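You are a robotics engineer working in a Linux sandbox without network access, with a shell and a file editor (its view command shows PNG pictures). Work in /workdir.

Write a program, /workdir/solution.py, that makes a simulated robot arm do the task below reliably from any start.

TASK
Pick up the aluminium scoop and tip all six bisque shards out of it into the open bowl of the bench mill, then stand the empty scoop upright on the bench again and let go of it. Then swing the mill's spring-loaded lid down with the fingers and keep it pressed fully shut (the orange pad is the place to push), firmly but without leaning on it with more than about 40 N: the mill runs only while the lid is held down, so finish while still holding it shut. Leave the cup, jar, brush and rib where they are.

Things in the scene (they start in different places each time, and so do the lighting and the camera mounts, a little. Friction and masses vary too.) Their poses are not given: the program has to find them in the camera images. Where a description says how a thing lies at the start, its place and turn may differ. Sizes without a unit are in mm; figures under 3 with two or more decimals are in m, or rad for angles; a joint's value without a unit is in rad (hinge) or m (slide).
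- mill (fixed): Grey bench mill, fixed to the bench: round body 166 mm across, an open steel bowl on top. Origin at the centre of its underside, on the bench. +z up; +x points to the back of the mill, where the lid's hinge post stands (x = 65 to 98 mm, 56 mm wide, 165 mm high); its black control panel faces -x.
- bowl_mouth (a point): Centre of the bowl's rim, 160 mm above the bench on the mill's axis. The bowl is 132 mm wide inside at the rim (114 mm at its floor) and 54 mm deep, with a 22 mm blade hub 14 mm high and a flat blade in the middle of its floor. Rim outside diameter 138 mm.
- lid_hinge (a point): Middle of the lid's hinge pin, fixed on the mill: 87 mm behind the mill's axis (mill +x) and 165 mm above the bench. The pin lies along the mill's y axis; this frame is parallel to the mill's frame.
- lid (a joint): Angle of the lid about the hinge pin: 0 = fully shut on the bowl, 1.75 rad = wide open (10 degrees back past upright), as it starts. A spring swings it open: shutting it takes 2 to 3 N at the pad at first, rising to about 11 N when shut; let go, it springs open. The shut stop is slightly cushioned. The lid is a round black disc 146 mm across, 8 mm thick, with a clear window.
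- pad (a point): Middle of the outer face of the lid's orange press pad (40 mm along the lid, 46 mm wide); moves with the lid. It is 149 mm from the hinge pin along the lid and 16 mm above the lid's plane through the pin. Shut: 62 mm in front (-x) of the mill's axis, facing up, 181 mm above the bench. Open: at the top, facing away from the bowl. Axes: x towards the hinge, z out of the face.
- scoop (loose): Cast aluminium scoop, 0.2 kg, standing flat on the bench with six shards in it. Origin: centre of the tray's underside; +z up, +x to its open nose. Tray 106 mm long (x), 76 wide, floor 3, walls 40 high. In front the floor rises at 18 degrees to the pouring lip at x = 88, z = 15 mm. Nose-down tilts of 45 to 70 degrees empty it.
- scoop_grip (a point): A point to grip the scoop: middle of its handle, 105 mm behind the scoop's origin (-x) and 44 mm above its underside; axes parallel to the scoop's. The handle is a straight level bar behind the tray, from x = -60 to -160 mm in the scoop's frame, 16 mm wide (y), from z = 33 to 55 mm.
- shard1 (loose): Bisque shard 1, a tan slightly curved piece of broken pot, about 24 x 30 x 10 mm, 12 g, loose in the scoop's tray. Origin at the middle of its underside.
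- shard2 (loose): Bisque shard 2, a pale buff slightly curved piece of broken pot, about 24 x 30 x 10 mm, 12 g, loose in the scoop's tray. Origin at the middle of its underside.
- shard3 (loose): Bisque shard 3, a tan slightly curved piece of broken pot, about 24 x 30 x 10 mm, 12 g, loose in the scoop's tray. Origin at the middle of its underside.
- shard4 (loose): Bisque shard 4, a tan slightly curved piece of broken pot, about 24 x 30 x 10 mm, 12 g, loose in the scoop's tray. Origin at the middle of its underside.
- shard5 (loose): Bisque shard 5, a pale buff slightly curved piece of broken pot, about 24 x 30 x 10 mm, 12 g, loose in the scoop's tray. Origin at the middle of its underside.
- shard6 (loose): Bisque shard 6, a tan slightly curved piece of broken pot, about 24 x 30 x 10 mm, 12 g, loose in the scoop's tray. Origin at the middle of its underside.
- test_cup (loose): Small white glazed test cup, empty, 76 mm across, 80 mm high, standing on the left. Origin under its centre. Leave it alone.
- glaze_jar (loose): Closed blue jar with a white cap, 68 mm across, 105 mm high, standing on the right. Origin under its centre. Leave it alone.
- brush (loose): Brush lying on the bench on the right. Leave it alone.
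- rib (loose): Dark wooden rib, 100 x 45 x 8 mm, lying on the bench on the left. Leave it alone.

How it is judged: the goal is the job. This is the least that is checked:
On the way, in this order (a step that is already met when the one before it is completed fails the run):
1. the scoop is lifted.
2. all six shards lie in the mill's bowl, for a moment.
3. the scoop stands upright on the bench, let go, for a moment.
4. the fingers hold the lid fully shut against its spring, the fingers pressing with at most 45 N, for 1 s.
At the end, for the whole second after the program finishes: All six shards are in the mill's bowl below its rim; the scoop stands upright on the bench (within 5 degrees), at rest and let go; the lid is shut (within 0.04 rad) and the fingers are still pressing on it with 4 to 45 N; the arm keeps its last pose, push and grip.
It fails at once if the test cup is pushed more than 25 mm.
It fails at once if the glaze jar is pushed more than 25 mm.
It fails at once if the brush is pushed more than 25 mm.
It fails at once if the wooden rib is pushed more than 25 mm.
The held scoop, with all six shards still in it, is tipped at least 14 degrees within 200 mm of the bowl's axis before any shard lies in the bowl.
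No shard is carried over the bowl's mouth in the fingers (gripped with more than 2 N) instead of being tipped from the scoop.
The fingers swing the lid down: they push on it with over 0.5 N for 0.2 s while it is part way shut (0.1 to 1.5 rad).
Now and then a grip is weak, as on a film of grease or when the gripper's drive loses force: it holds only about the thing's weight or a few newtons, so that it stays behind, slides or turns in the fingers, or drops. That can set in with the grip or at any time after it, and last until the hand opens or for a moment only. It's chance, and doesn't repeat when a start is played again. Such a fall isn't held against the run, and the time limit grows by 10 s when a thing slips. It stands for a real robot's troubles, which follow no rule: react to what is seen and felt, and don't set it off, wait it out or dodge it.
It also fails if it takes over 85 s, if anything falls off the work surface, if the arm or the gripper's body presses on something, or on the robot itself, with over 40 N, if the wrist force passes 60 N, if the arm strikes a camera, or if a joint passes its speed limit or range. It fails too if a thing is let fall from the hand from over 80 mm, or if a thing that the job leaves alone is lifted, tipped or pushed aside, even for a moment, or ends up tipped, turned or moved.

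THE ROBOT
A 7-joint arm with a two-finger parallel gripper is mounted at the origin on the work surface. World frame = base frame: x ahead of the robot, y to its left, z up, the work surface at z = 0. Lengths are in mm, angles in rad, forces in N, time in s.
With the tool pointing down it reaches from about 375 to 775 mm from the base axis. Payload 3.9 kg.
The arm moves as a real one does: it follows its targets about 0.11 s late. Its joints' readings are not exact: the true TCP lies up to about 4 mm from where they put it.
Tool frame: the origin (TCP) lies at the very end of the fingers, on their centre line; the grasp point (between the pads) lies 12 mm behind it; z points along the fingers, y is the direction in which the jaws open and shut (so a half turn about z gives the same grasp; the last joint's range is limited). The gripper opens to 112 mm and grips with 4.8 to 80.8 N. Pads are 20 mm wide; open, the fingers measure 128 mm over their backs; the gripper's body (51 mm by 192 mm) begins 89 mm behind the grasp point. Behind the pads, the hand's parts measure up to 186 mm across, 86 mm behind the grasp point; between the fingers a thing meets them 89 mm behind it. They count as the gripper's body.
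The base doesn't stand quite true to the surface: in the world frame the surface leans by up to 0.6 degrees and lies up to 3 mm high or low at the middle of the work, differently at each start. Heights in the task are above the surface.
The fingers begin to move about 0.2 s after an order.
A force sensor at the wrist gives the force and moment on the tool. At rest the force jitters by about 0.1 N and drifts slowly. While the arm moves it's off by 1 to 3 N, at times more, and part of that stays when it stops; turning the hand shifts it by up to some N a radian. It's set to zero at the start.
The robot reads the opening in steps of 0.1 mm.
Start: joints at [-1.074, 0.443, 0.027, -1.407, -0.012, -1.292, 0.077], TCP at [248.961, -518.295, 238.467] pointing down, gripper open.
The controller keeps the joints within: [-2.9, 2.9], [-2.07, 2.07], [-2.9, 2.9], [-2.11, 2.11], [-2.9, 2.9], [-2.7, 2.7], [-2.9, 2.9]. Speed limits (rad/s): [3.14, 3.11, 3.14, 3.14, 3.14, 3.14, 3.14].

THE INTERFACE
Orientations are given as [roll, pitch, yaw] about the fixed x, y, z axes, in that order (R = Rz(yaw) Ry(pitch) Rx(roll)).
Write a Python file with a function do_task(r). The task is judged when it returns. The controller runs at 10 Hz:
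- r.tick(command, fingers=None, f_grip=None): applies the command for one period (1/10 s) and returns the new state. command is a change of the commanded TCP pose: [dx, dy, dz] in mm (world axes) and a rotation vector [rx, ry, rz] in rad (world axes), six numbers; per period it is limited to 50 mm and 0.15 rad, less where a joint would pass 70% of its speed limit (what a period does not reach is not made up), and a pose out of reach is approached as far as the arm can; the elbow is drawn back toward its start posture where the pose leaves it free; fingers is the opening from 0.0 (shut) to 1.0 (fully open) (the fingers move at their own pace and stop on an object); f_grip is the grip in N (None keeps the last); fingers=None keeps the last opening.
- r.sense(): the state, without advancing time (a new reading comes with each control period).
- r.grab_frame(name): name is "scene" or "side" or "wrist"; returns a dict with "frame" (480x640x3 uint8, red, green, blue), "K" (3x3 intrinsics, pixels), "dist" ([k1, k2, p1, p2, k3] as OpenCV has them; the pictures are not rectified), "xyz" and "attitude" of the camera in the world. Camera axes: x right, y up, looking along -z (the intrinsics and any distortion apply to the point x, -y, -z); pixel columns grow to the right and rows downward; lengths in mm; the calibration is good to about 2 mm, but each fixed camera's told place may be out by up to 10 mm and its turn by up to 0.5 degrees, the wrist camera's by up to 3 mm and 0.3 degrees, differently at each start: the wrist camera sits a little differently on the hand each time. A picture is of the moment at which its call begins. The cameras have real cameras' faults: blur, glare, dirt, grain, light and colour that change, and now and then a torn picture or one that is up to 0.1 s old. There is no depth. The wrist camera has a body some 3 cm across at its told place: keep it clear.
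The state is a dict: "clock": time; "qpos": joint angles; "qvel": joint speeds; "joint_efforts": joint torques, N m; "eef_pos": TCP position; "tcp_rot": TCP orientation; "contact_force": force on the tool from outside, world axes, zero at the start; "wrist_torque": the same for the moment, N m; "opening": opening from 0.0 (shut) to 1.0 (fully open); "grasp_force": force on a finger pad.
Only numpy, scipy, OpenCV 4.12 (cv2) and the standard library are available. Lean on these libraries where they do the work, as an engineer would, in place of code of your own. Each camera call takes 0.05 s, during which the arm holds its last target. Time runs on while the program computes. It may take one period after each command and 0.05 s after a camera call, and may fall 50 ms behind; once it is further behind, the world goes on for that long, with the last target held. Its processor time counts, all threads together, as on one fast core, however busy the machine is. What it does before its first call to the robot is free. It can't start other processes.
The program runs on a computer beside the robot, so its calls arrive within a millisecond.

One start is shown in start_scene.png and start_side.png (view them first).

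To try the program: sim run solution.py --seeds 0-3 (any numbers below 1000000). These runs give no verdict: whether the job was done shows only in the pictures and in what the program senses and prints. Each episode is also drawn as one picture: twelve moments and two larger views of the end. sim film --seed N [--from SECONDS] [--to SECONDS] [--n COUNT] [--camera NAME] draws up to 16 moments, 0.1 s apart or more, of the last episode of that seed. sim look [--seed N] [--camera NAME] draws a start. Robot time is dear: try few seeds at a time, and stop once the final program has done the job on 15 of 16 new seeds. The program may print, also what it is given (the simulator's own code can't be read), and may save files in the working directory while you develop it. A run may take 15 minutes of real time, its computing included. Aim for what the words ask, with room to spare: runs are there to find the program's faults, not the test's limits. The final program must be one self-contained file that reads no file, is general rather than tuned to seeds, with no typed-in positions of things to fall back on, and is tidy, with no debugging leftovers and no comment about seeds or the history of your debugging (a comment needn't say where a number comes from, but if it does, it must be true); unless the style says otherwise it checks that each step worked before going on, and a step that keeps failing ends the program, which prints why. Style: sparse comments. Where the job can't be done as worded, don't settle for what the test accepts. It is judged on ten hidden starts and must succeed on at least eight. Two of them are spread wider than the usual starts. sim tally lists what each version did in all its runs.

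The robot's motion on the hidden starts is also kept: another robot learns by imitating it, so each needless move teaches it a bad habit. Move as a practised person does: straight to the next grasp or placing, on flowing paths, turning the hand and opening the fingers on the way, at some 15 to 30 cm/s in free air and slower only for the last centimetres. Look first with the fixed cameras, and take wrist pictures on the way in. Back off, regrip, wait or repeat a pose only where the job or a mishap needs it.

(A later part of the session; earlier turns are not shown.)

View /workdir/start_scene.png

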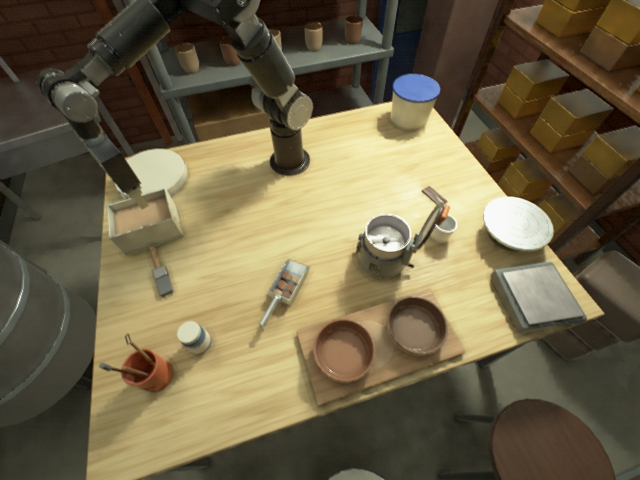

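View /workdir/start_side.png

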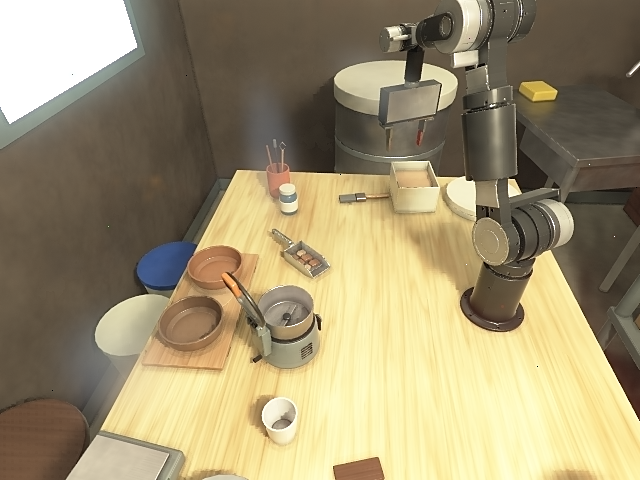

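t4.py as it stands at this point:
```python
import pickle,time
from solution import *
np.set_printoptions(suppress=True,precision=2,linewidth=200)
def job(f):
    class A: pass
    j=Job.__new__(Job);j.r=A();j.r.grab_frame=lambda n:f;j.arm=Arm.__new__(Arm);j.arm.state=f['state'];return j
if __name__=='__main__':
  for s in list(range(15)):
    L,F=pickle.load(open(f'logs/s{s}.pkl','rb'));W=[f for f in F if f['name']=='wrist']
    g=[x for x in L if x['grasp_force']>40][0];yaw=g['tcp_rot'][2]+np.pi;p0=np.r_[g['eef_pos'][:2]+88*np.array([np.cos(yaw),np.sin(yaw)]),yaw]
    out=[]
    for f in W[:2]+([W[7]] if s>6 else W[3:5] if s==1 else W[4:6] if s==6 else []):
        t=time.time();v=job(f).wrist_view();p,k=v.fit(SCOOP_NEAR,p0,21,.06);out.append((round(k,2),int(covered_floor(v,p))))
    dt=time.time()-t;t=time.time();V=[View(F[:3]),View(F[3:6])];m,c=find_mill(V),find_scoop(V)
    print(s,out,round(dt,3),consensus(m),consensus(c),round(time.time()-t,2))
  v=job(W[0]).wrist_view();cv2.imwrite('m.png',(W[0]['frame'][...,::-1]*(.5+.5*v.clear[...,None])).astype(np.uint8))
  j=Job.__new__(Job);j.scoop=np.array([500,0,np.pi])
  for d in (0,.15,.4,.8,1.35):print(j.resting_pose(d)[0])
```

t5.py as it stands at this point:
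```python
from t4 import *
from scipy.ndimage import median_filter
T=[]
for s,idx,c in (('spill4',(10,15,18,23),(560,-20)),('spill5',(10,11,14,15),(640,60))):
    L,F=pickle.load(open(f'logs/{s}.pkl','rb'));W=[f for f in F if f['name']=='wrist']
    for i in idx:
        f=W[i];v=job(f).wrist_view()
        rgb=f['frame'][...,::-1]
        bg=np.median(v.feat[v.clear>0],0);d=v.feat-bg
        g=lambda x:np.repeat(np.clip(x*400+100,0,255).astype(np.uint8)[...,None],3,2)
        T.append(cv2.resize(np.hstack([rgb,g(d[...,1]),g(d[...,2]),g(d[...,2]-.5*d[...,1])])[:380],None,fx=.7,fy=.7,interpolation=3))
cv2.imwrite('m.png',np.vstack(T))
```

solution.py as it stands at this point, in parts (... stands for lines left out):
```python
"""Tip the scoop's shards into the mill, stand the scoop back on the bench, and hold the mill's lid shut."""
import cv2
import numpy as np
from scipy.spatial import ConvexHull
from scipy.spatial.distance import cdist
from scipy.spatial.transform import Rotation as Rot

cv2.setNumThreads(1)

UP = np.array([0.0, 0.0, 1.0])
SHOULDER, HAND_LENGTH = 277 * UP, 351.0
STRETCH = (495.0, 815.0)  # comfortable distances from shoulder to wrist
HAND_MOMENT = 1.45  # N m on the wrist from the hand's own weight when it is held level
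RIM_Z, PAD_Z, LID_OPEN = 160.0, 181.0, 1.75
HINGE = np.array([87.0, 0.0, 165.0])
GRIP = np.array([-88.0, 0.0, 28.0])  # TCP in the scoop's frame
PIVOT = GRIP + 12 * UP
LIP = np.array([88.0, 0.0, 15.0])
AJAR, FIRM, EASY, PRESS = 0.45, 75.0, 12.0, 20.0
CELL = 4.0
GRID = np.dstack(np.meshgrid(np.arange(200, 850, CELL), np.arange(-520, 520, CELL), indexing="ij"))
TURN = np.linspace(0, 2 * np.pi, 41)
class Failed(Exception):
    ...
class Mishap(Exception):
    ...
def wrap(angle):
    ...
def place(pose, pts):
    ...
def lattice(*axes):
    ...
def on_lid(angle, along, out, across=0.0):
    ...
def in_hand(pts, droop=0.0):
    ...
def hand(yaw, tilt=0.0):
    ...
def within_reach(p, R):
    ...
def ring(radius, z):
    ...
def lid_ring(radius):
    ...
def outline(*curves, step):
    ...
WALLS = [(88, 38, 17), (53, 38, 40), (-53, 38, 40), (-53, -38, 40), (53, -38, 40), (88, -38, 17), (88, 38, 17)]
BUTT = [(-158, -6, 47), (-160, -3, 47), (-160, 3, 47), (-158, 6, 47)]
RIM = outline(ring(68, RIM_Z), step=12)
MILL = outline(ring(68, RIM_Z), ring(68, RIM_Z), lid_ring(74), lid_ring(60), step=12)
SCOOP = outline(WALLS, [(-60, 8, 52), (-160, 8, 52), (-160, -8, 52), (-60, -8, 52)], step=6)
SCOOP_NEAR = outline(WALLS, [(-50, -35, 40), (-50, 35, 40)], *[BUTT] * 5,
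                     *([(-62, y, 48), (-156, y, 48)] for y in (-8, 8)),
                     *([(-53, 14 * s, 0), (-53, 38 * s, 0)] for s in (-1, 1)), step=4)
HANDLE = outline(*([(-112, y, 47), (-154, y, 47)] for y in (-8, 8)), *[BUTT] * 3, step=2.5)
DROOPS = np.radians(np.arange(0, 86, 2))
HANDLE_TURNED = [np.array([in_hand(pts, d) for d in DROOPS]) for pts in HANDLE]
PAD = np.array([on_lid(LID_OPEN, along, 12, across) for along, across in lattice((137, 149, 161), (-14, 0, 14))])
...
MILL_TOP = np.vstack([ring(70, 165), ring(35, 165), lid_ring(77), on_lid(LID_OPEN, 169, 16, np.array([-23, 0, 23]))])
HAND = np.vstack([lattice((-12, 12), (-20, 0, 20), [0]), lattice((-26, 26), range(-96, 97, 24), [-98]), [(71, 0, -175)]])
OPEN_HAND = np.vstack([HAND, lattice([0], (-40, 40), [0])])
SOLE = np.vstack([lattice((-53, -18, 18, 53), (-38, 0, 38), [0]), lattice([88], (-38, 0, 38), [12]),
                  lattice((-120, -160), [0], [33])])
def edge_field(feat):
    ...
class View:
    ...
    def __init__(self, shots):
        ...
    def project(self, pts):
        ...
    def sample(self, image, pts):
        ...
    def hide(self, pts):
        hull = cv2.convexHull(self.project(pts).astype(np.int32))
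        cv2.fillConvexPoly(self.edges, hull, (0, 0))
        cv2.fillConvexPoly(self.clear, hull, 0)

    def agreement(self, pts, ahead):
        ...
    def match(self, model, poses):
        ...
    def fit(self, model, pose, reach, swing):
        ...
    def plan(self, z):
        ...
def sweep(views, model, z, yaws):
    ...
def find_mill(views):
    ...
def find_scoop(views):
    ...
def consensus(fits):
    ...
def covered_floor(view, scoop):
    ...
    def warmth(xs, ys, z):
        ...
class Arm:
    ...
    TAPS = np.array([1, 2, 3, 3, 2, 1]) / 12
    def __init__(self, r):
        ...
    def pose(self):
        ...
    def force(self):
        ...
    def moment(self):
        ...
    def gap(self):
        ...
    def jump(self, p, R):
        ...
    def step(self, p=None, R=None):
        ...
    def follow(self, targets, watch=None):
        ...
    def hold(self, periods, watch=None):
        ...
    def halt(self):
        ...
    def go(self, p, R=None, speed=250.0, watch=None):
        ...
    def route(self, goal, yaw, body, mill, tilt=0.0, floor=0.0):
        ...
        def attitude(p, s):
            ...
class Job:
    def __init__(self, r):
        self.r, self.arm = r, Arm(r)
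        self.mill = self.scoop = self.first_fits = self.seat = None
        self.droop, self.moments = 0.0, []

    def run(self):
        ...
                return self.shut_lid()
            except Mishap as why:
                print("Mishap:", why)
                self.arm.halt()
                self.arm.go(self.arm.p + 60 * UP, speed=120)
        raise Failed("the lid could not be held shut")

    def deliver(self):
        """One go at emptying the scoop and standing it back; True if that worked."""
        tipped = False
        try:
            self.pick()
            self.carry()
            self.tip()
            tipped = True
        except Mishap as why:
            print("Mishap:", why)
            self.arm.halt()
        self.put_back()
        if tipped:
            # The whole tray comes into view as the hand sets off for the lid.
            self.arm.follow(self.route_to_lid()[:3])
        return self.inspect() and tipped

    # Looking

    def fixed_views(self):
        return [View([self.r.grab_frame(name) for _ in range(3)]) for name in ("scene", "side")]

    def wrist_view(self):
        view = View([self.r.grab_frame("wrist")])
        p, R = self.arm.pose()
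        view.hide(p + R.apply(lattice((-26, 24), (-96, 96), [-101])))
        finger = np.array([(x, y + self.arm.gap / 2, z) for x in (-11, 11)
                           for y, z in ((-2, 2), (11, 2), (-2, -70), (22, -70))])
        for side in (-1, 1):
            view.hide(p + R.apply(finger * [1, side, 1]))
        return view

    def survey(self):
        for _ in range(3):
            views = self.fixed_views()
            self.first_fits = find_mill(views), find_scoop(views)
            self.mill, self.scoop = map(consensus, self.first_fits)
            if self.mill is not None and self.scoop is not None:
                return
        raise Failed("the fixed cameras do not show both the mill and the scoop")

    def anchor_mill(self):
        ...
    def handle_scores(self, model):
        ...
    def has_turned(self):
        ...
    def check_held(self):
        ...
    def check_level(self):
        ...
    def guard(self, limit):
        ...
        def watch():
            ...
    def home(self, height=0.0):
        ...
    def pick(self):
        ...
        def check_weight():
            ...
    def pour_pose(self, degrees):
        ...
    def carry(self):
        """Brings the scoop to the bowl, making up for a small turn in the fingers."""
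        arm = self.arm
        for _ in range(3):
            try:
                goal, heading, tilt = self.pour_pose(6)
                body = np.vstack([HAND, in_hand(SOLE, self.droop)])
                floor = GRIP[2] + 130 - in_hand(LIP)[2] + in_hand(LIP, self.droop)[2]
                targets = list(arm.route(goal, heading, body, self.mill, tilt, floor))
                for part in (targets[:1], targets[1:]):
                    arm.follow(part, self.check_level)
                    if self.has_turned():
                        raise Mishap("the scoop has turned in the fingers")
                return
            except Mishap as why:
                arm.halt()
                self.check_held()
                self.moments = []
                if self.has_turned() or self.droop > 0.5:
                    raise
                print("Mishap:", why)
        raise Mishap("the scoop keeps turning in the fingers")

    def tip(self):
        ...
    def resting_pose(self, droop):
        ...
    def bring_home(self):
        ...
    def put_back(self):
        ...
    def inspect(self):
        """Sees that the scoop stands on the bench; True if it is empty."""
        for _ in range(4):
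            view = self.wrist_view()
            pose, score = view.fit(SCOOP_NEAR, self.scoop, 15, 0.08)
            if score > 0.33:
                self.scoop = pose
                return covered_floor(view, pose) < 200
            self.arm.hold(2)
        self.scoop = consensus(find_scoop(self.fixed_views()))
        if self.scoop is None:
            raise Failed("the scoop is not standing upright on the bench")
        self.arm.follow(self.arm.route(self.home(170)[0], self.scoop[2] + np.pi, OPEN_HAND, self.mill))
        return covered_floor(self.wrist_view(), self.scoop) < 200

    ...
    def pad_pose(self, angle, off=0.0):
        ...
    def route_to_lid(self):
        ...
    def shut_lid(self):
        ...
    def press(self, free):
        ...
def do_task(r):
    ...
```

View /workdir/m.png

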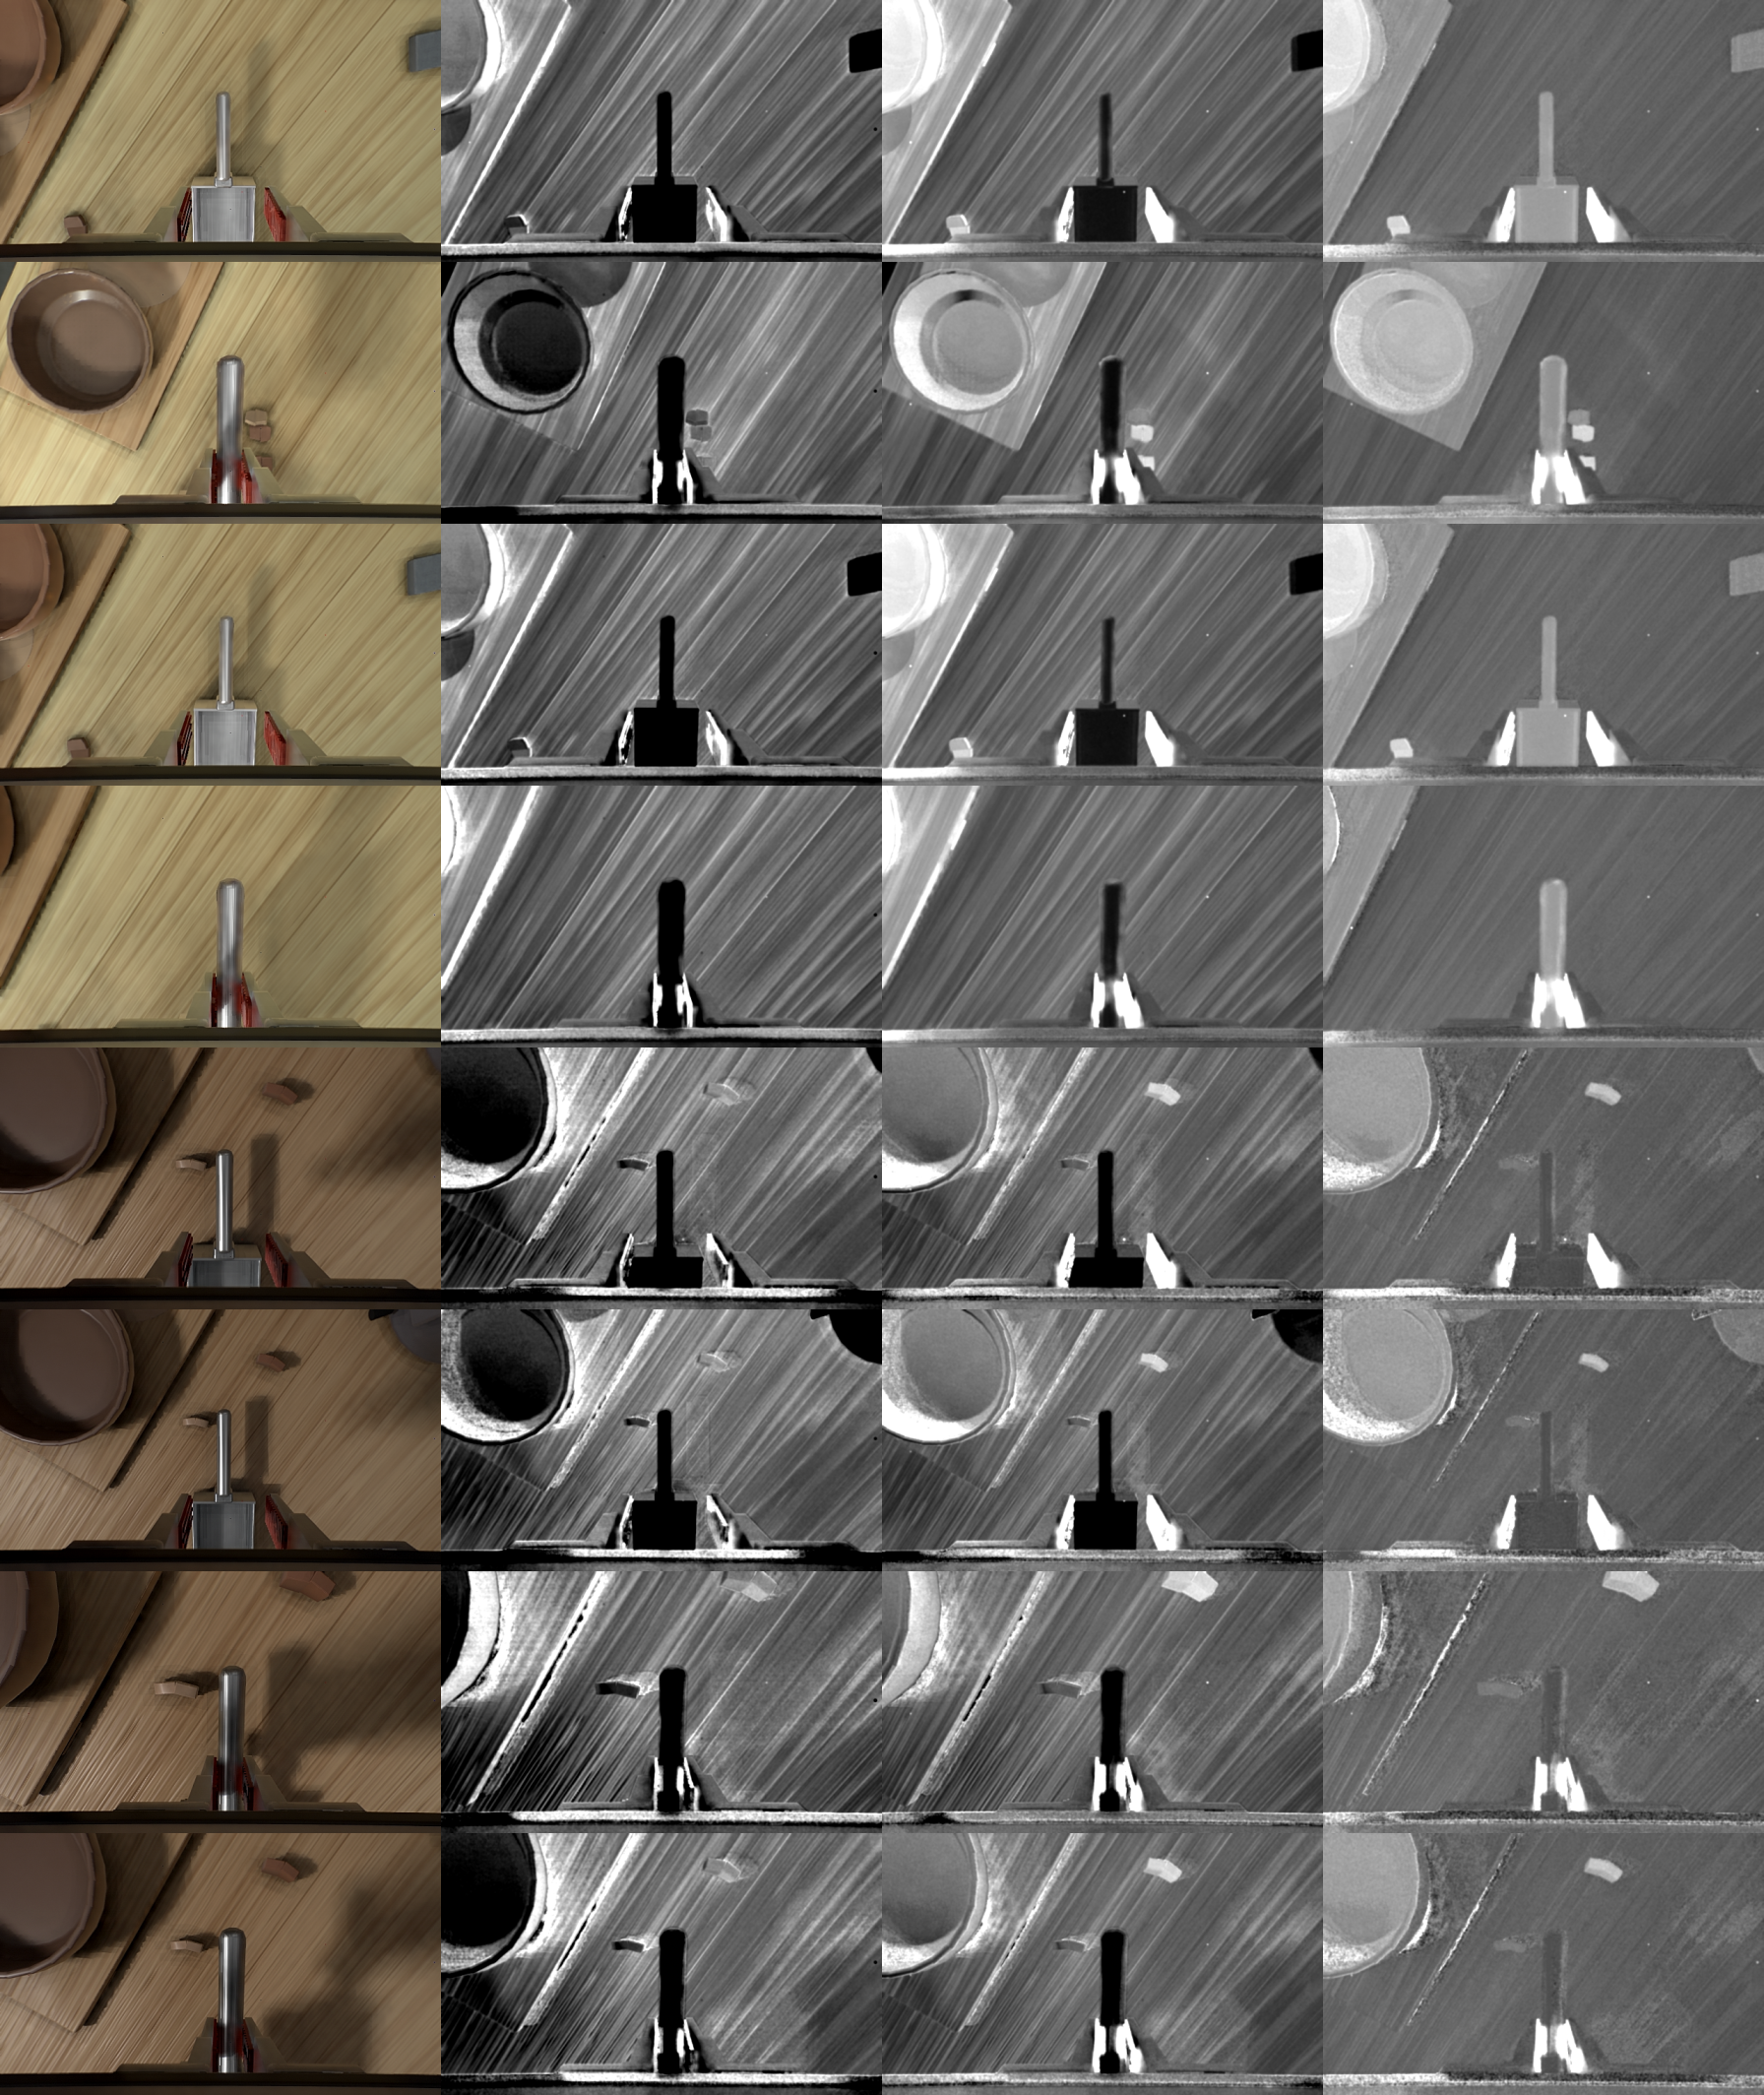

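```bash
cd /workdir; python3 - <<'E'
s=open('solution.py').read()
s=s.replace("from scipy.spatial import ConvexHull","from scipy import ndimage\nfrom scipy.spatial import ConvexHull")
s=s.replace('''

# Motion
''','''

def tints(feat, seen, coarse):
    """Clay-likeness and yellowness of a plan of the bench, relative to the wood around each spot."""
    colour = np.where(seen[..., None], feat[..., 1:], np.median(feat[seen], 0)[1:])
    wood = ndimage.median_filter(colour[coarse // 2::coarse, coarse // 2::coarse], (11, 11, 1))
    yellow, red = cv2.split(cv2.GaussianBlur(colour - cv2.resize(wood, colour.shape[1::-1]), (0, 0), 0.9))
    return red - 0.75 * yellow, yellow


def clutter_map(views):
    """Cells of the work area where no fixed camera sees bare wood."""
    plans = (tints(v.plan(5), np.ones(GRID.shape[:2], bool), 5)[0] for v in views)
    return np.all([ndimage.binary_dilation(ndimage.binary_opening(clay > 0.13), iterations=3) for clay in plans], 0)


class Patch:
    """A square of the bench in a wrist picture, in 2 mm cells, sorted into loose clay and things to avoid."""

    def __init__(self, view, centre, half, clutter):
        steps = np.arange(-half, half, 2)
        pts = lattice(centre[0] + steps, centre[1] + steps, [8]).reshape(len(steps), len(steps), 3)
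        self.xy, seen = pts[..., :2], view.sample(view.clear, pts) > 0
        self.tint, yellow = tints(view.sample(view.feat, pts), seen, 6)
        self.avoid = ndimage.map_coordinates(clutter, np.moveaxis((self.xy - GRID[0, 0]) / CELL, -1, 0), order=0, cval=1)
        self.avoid |= ndimage.binary_dilation(yellow < -0.5, iterations=2)
        self.clay = ndimage.binary_opening((self.tint > 0.06) & seen & ~self.avoid, np.ones((3, 3)))

    def blobs(self):
        """(weight of evidence, x, y) of each patch of clay that could be a shard or a few."""
        labels, count = ndimage.label(self.clay)
        masks = (labels == i + 1 for i in range(count))
        return [(self.tint[m].sum(), *self.xy[m].mean(0)) for m in masks if 35 < m.sum() < 900 and self.tint[m].sum() > 4]

    def grasp(self, near, yaws):
        """Place and hand yaw with the most clay between the fingers and least under them, or None."""
        dx, dy = np.mgrid[-36:37:2, -36:37:2]
        far = np.linalg.norm(self.xy - near, axis=-1) > 40
        best = 15, None
        for yaw in yaws:
            along, across = np.abs([dx * np.cos(yaw) + dy * np.sin(yaw), dy * np.cos(yaw) - dx * np.sin(yaw)])
            between = np.clip(1 - (across / 15) ** 2, 0, 1) * np.clip(1 - (along / 21) ** 2, 0, 1)
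            under = (along < 12) & (across > 20) & (across < 34)
            score = cv2.filter2D(np.float32(self.clay), -1, between - 0.5 * under)
            score -= cv2.filter2D(np.float32(self.avoid), -1, 0.15 * under) + 1e3 * far
            if score.max() > best[0]:
                best = score.max(), (self.xy.reshape(-1, 2)[score.argmax()], yaw)
        return best[1]


# Motion
''')
s=s.replace("self.mill = self.scoop = self.first_fits = self.seat = None","self.mill = self.scoop = self.first_views = self.first_fits = self.seat = self.spill = None")
s=s.replace("self.droop, self.moments = 0.0, []\n","self.droop, self.moments, self.bench = 0.0, [], 8.0\n",1)
s=s.replace('''            views = self.fixed_views()
            self.first_fits = find_mill(views), find_scoop(views)''','''            self.first_views = self.fixed_views()
            self.first_fits = find_mill(self.first_views), find_scoop(self.first_views)''')
a=s.index("    def deliver(self)");b=s.index("    # Looking")
s=s[:a]+'''    def deliver(self):
        """One go at emptying the scoop and standing it back; True if that worked."""
        arm, lifted, tipped, spill = self.arm, False, False, None
        try:
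            self.pick()
            lifted = True
            self.carry()
            self.tip()
            tipped = True
        except Mishap as why:
            print("Mishap:", why)
            arm.halt()
        if lifted and (not tipped or self.droop):
            spill = arm.p + arm.R.apply(in_hand(LIP)) / 2
        self.put_back()
        # The whole tray comes into view as the hand moves off.
        arm.follow(self.route_to_lid()[:3] if tipped else [()] * 3)
        load = self.inspect()
        if spill is not None and self.gather(spill[:2]):
            return False
        return tipped and load < 200

'''+s[b:]
s=s.replace(" = self.seat = self.spill = None"," = self.seat = None")
s=s.replace('"""Sees that the scoop stands on the bench; True if it is empty."""','"""Sees that the scoop stands on the bench; returns the area that shards cover in it."""').replace(") < 200\n            self",")\n            self").replace("self.scoop) < 200","self.scoop)")
s=s.replace('''    # The lid
''','''    # Spilt shards

    def patch(self, centre, half, clutter):
        view = self.wrist_view()
        view.hide(place(self.mill, np.vstack([ring(88, 0), ring(75, 165)])))
        view.hide(place(self.mill, np.vstack([MILL_TOP[2 * len(TURN):], lattice((65, 125), (-30, 30), [0])])))
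        view.hide(place(self.scoop, lattice((-56, 92), (-41, 41), (0, 42))))
        view.hide(place(self.scoop, lattice((-163, -56), (-10, 10), (33, 55))))
        return Patch(view, centre, half, clutter)

    def gather(self, spill):
        """Puts the shards that lie on the bench back into the scoop; returns how many."""
        arm, clutter, count = self.arm, clutter_map(self.first_views), 0
        for centre in ((2 * spill + self.scoop[:2]) / 3, 0.85 * spill):
            arm.follow(arm.route(np.r_[centre, 400], np.arctan2(centre[1], centre[0]), OPEN_HAND, self.mill))
            arm.hold(4)
            spots = self.patch(centre, 360, clutter).blobs()
            while spots and count < 6 and arm.state["clock"] < 70:
                spot = np.array(max(spots)[1:])
                arm.follow(arm.route(np.r_[spot, 125], np.arctan2(spot[1], spot[0]), OPEN_HAND, self.mill, floor=125))
                arm.hold(3)
                patch = self.patch(spot, 120, clutter)
                grasp = patch.grasp(spot, self.free_yaws(spot))
                spots = [s for s in spots if np.linalg.norm(s[1:] - spot) > 60]
                if grasp and self.take_shard(*grasp) and self.stow_shard(count):
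                    count += 1
                    patch.clay &= np.linalg.norm(patch.xy - grasp[0], axis=-1) > 19
                elif not grasp:
                    patch.clay &= np.linalg.norm(patch.xy - spot, axis=-1) > 40
                spots += [s for s in patch.blobs() if np.linalg.norm(s[1:] - spot) <= 60]
            if count in (0, 6) or arm.state["clock"] > 62:
                break
        print(f"Put {count} spilt shards back into the scoop.")
        return count

    def free_yaws(self, spot):
        """Hand yaws at which the gripper's body clears the mill."""
        mill = place(self.mill, np.vstack([MILL_TOP, ring(83, 0)]))[:, :2]
        yaws = np.arctan2(spot[1], spot[0]) + np.radians(np.arange(-90, 90, 15))
        return [yaw for yaw in yaws if cdist(hand(yaw).apply(HAND)[:, :2] + spot, mill).min() > 22]

    def take_shard(self, xy, yaw):
        arm = self.arm
        arm.fingers, arm.grip = 0.39, 20.0
        R = within_reach(np.r_[xy, 0], hand(yaw))
        arm.go(np.r_[xy, 50], R)
        arm.go(np.r_[xy, self.bench + 6], speed=150)
        arm.hold(4)
        free = arm.force[2]
        while arm.force[2] < free + 3.5 and arm.p[2] > -12:
            arm.jump(arm.p - 1.8 * UP, R)
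            arm.step()
        self.bench = min(self.bench, arm.pose()[0][2])
        arm.jump(np.r_[xy, arm.pose()[0][2] + 1.5], R)
        arm.fingers = 0.0
        for _ in range(8):
            arm.step()
            if arm.state["grasp_force"] > 12:
                break
        arm.go(np.r_[xy, 110])
        if arm.gap < 3:
            arm.fingers = AJAR
        return arm.gap >= 3

    def stow_shard(self, count):
        arm = self.arm
        goal = place(self.scoop, (16 * (count % 3) - 12, 0, 52)).astype(float)
        yaw = arm.R.as_euler("xyz")[2]
        # Go round the bowl, never over it.
        line = np.linspace(arm.p, goal, 30)[:, :2] - self.mill[:2]
        closest = line[np.linalg.norm(line, axis=1).argmin()]
        if np.linalg.norm(closest) < 115:
            via = self.mill[:2] + 170 * closest / np.linalg.norm(closest)
            arm.follow(arm.route(np.r_[via, 280], yaw, OPEN_HAND, self.mill))
        arm.follow(arm.route(goal + 45 * UP, yaw, OPEN_HAND, self.mill, floor=110))
        arm.go(goal, speed=150)
        arm.hold(2)
        held = arm.gap >= 3
        arm.fingers = AJAR
        arm.hold(3)
        arm.go(goal + 50 * UP)
        return held

    # The lid
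''')
s=s.replace("self.droop > 0.5:","self.droop > 0.42:")
open('solution.py','w').write(s)
E
cat > t5.py <<'E'
from t4 import *
T=[]
for s,idx,c in (('spill4',(10,15,18),(560,-60)),('spill5',(10,11,14),(640,60))):
    L,F=pickle.load(open(f'logs/{s}.pkl','rb'));W=[f for f in F if f['name']=='wrist']
    V=[View(F[:3]),View(F[3:6])];t=time.time();cl=clutter_map(V);print(time.time()-t)
    row=[cv2.resize(cl.astype(np.uint8)*255,(480,480))[...,None].repeat(3,2)]
    for i in idx:
        j=job(W[i]);j.mill=consensus(find_mill(V));j.scoop=consensus(find_scoop(V))
        t=time.time();p=j.patch(c,240,cl);b=p.blobs();print(time.time()-t,np.array(b))
        if b: print(p.grasp(np.array(max(b)[1:]),j.free_yaws(np.array(max(b)[1:]))))
        im=np.dstack([p.avoid*255,np.clip(p.tint*600+40,0,255),p.clay*255]).astype(np.uint8)
        row.append(cv2.resize(im,(480,480),interpolation=0))
    T.append(np.hstack(row))
cv2.imwrite('m.png',np.vstack(T))
E
python3 t5.py
```

View /workdir/m.png

```text
0.02586078643798828
0.021876096725463867 [[  53.8   629.15  -13.38]
 [  25.72  728.14 -255.47]
 [  11.81  791.62 -205.44]]
(array([630., -14.]), np.float64(-0.8066603726338987))
0.02788233757019043 [[ 66.55 545.63  30.1 ]
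 [ 34.25 560.26 113.13]
 [ 14.67 690.72 138.84]
 [ 58.37 741.61 -89.97]]
(array([540.,  32.]), np.float64(-0.20669656135200398))
0.021528244018554688 [[  54.71  629.02  -13.26]
 [  25.96  728.54 -255.77]
 [   9.1   791.3  -210.66]]
(array([630., -14.]), np.float64(-0.8064721228745364))
0.01942753791809082
0.018448829650878906 []
0.02155160903930664 [[ 19.02 642.91 -67.05]
 [ 33.95 694.56 252.1 ]
 [  5.47 676.41  39.36]]
(array([700., 256.]), np.float64(0.8717740421040931))
0.022177934646606445 []
numpy/_core/fromnumeric.py:3860: RuntimeWarning: Mean of empty slice.
  return _methods._mean(a, axis=axis, dtype=dtype,
numpy/_core/_methods.py:136: RuntimeWarning: invalid value encountered in divide
  ret = um.true_divide(
/workdir/t5.py:11: RuntimeWarning: invalid value encountered in cast
  im=np.dstack([p.avoid*255,np.clip(p.tint*600+40,0,255),p.clay*255]).astype(np.uint8)
```

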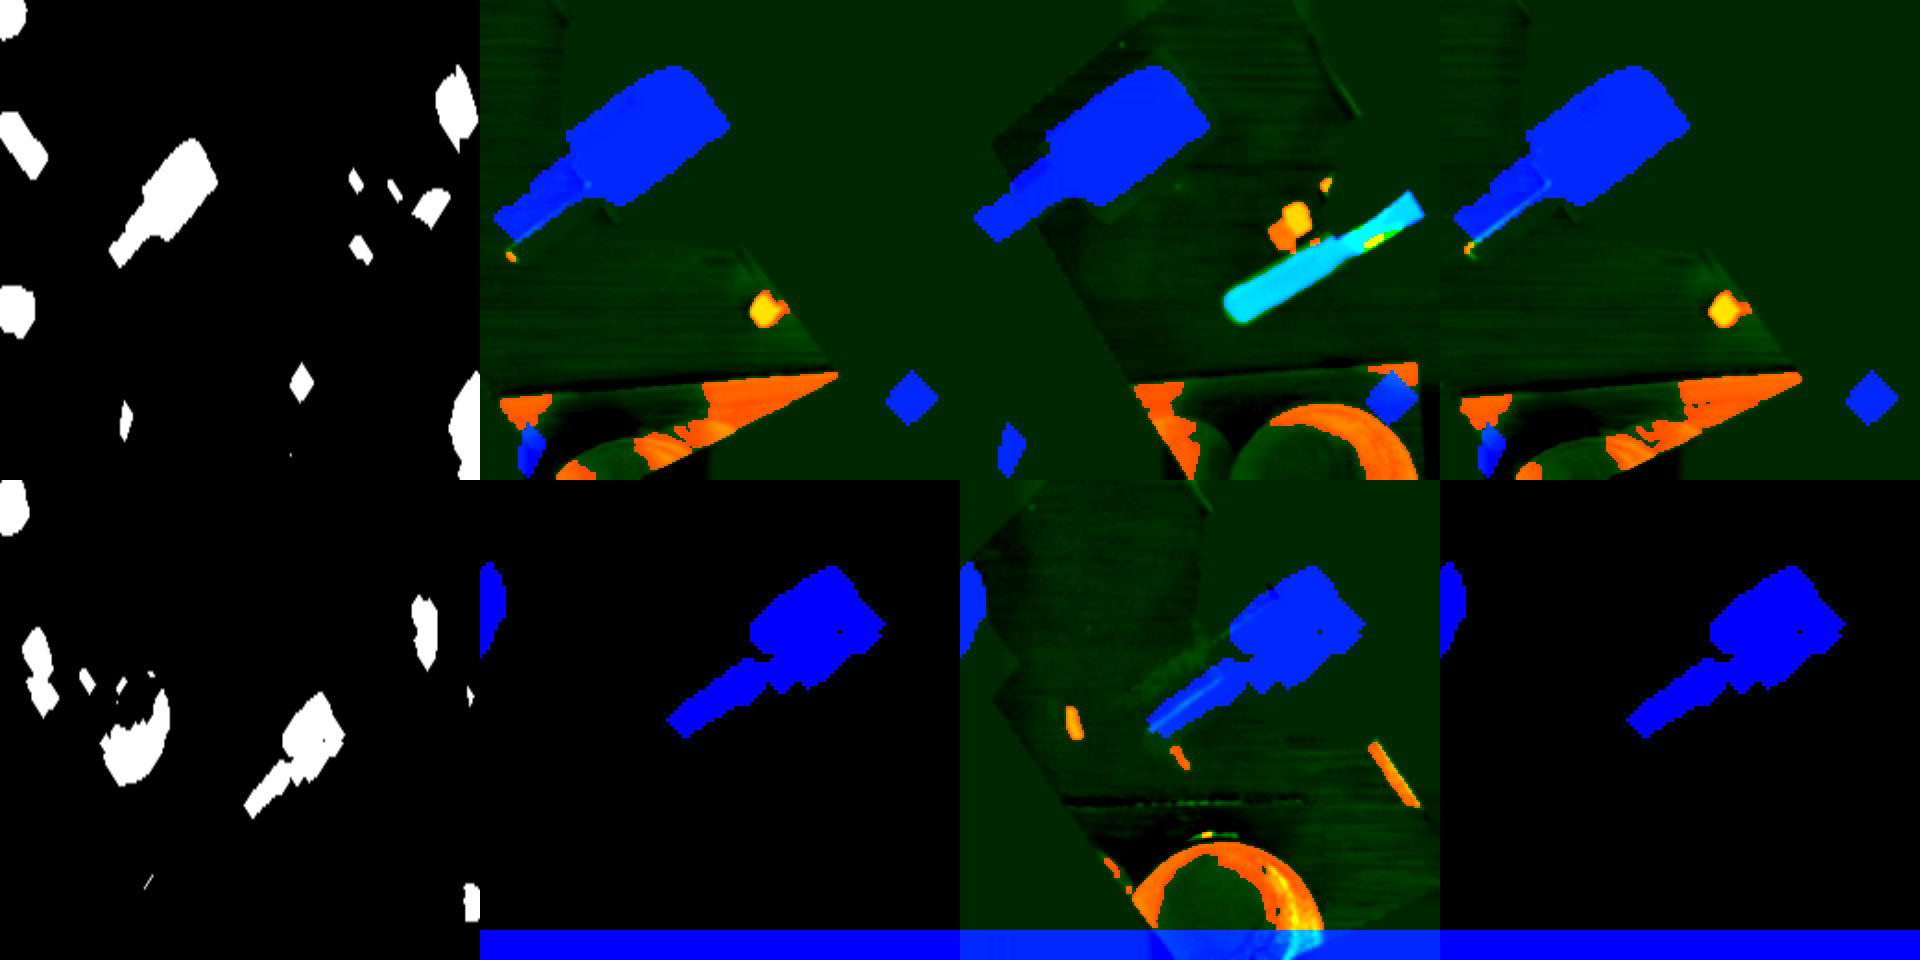

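```bash
cd /workdir; python3 - <<'E'
s=open('solution.py').read()
a=s.index("def tints(");b=s.index("    def blobs")
s=s[:a]+'''def clay_tint(colour):
    """How much a (yellowness, redness) difference from the wood looks like clay."""
    return colour[..., 1] - 0.75 * colour[..., 0]


def clutter_map(views):
    """Cells of the work area where no fixed camera sees bare wood."""
    tints = (clay_tint(cv2.GaussianBlur(v.plan(5)[..., 1:], (0, 0), 0.9)) for v in views)
    marks = (ndimage.binary_opening(np.abs(t - np.median(t[:len(t) * 2 // 3])) > 0.08) for t in tints)
    return ndimage.binary_fill_holes(np.all([ndimage.binary_dilation(m, np.ones((7, 7))) for m in marks], 0))


class Patch:
    """A square of the bench in a wrist picture, in 2 mm cells, sorted into loose clay and things to avoid."""

    def __init__(self, view, centre, half, clutter):
        steps = np.arange(-half, half, 2)
        pts = lattice(centre[0] + steps, centre[1] + steps, [8]).reshape(len(steps), len(steps), 3)
        self.xy = pts[..., :2]
        self.avoid = ndimage.map_coordinates(clutter, np.moveaxis((self.xy - GRID[0, 0]) / CELL, -1, 0), order=0, cval=1)
        seen = (view.sample(view.clear, pts) > 0) & ~self.avoid
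        colour = view.sample(view.feat, pts)[..., 1:]
        colour = np.where(seen[..., None], colour, np.median(colour[seen], 0) if seen.any() else np.float32(0))
        wood = cv2.resize(ndimage.median_filter(colour[3::6, 3::6], (11, 11, 1)), seen.shape)
        colour = cv2.GaussianBlur(colour - wood, (0, 0), 0.9)
        self.tint = clay_tint(colour)
        self.avoid |= ndimage.binary_dilation(colour[..., 0] < -0.5, iterations=2)
        self.clay = ndimage.binary_opening((self.tint > 0.06) & seen & ~self.avoid, np.ones((3, 3)))

'''+s[b:]
a=s.index('        """(weight of evidence');b=s.index("    def grasp(")
s=s[:a]+'''        """(evidence, x, y) of each patch of clay that could be a shard or a few."""
        labels, count = ndimage.label(self.clay)
        fringe, found = ndimage.binary_dilation(self.avoid, iterations=2), []
        for mask in (labels == i + 1 for i in range(count)):
            if 35 < mask.sum() < 900 and fringe[mask].mean() < 0.15:
                found.append((self.tint[mask].mean() * min(mask.sum(), 150), *self.xy[mask].mean(0)))
        return [blob for blob in found if blob[0] > 4]

'''+s[b:]
s=s.replace('''        hull = cv2.convexHull(self.project(pts).astype(np.int32))
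''','''        hull = cv2.convexHull(self.project(pts[(pts - self.xyz) @ self.R[:, 2] > 30]).astype(np.int32))
''').replace("(-96, 96), [-101])","(-96, 0, 96), (-101, -98))")
open('solution.py','w').write(s)
E
cat >> t5.py <<'E'
I=[]
for s in ('spill4','spill5','s0','s8'):
    L,F=pickle.load(open(f'logs/{s}.pkl','rb'));f=[f for f in F if f['name']=='wrist'][1]
    I.append(cv2.resize((f['frame'][...,::-1]*(1-.4*(1-job(f).wrist_view().clear[...,None])*np.array([1,1,0]))).astype(np.uint8),(480,360)))
cv2.imwrite('m.png',np.vstack(T+[np.hstack(I)]))
E
python3 t5.py
```

View /workdir/m.png

```text
0.00981283187866211
0.02566218376159668 [[ 35.89 630.2  -16.07]]
(array([630., -16.]), np.float64(0.4981115699447438))
0.023304462432861328 [[ 28.26 546.18  30.13]]
(array([540.,  32.]), np.float64(-0.20669589299759206))
0.0216829776763916 [[ 35.62 629.7  -16.07]]
(array([630., -16.]), np.float64(-0.025518879144408924))
0.00901031494140625
0.020897388458251953 [[ 19.99 642.45 -67.95]
 [  4.88 677.89  40.49]
 [  7.58 776.49 210.72]]
(array([642., -68.]), np.float64(0.4182223150043044))
0.018976688385009766 [[ 19.04 642.91 -67.05]
 [  5.28 676.41  39.36]]
(array([642., -68.]), np.float64(0.4196793344658323))
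0.02098536491394043 [[ 19.11 641.33 -67.08]
 [  4.43 678.48  41.09]
 [ 11.08 700.5  137.1 ]
 [ 11.38 739.5  158.73]]
(array([642., -66.]), np.float64(0.4193827135829762))
```

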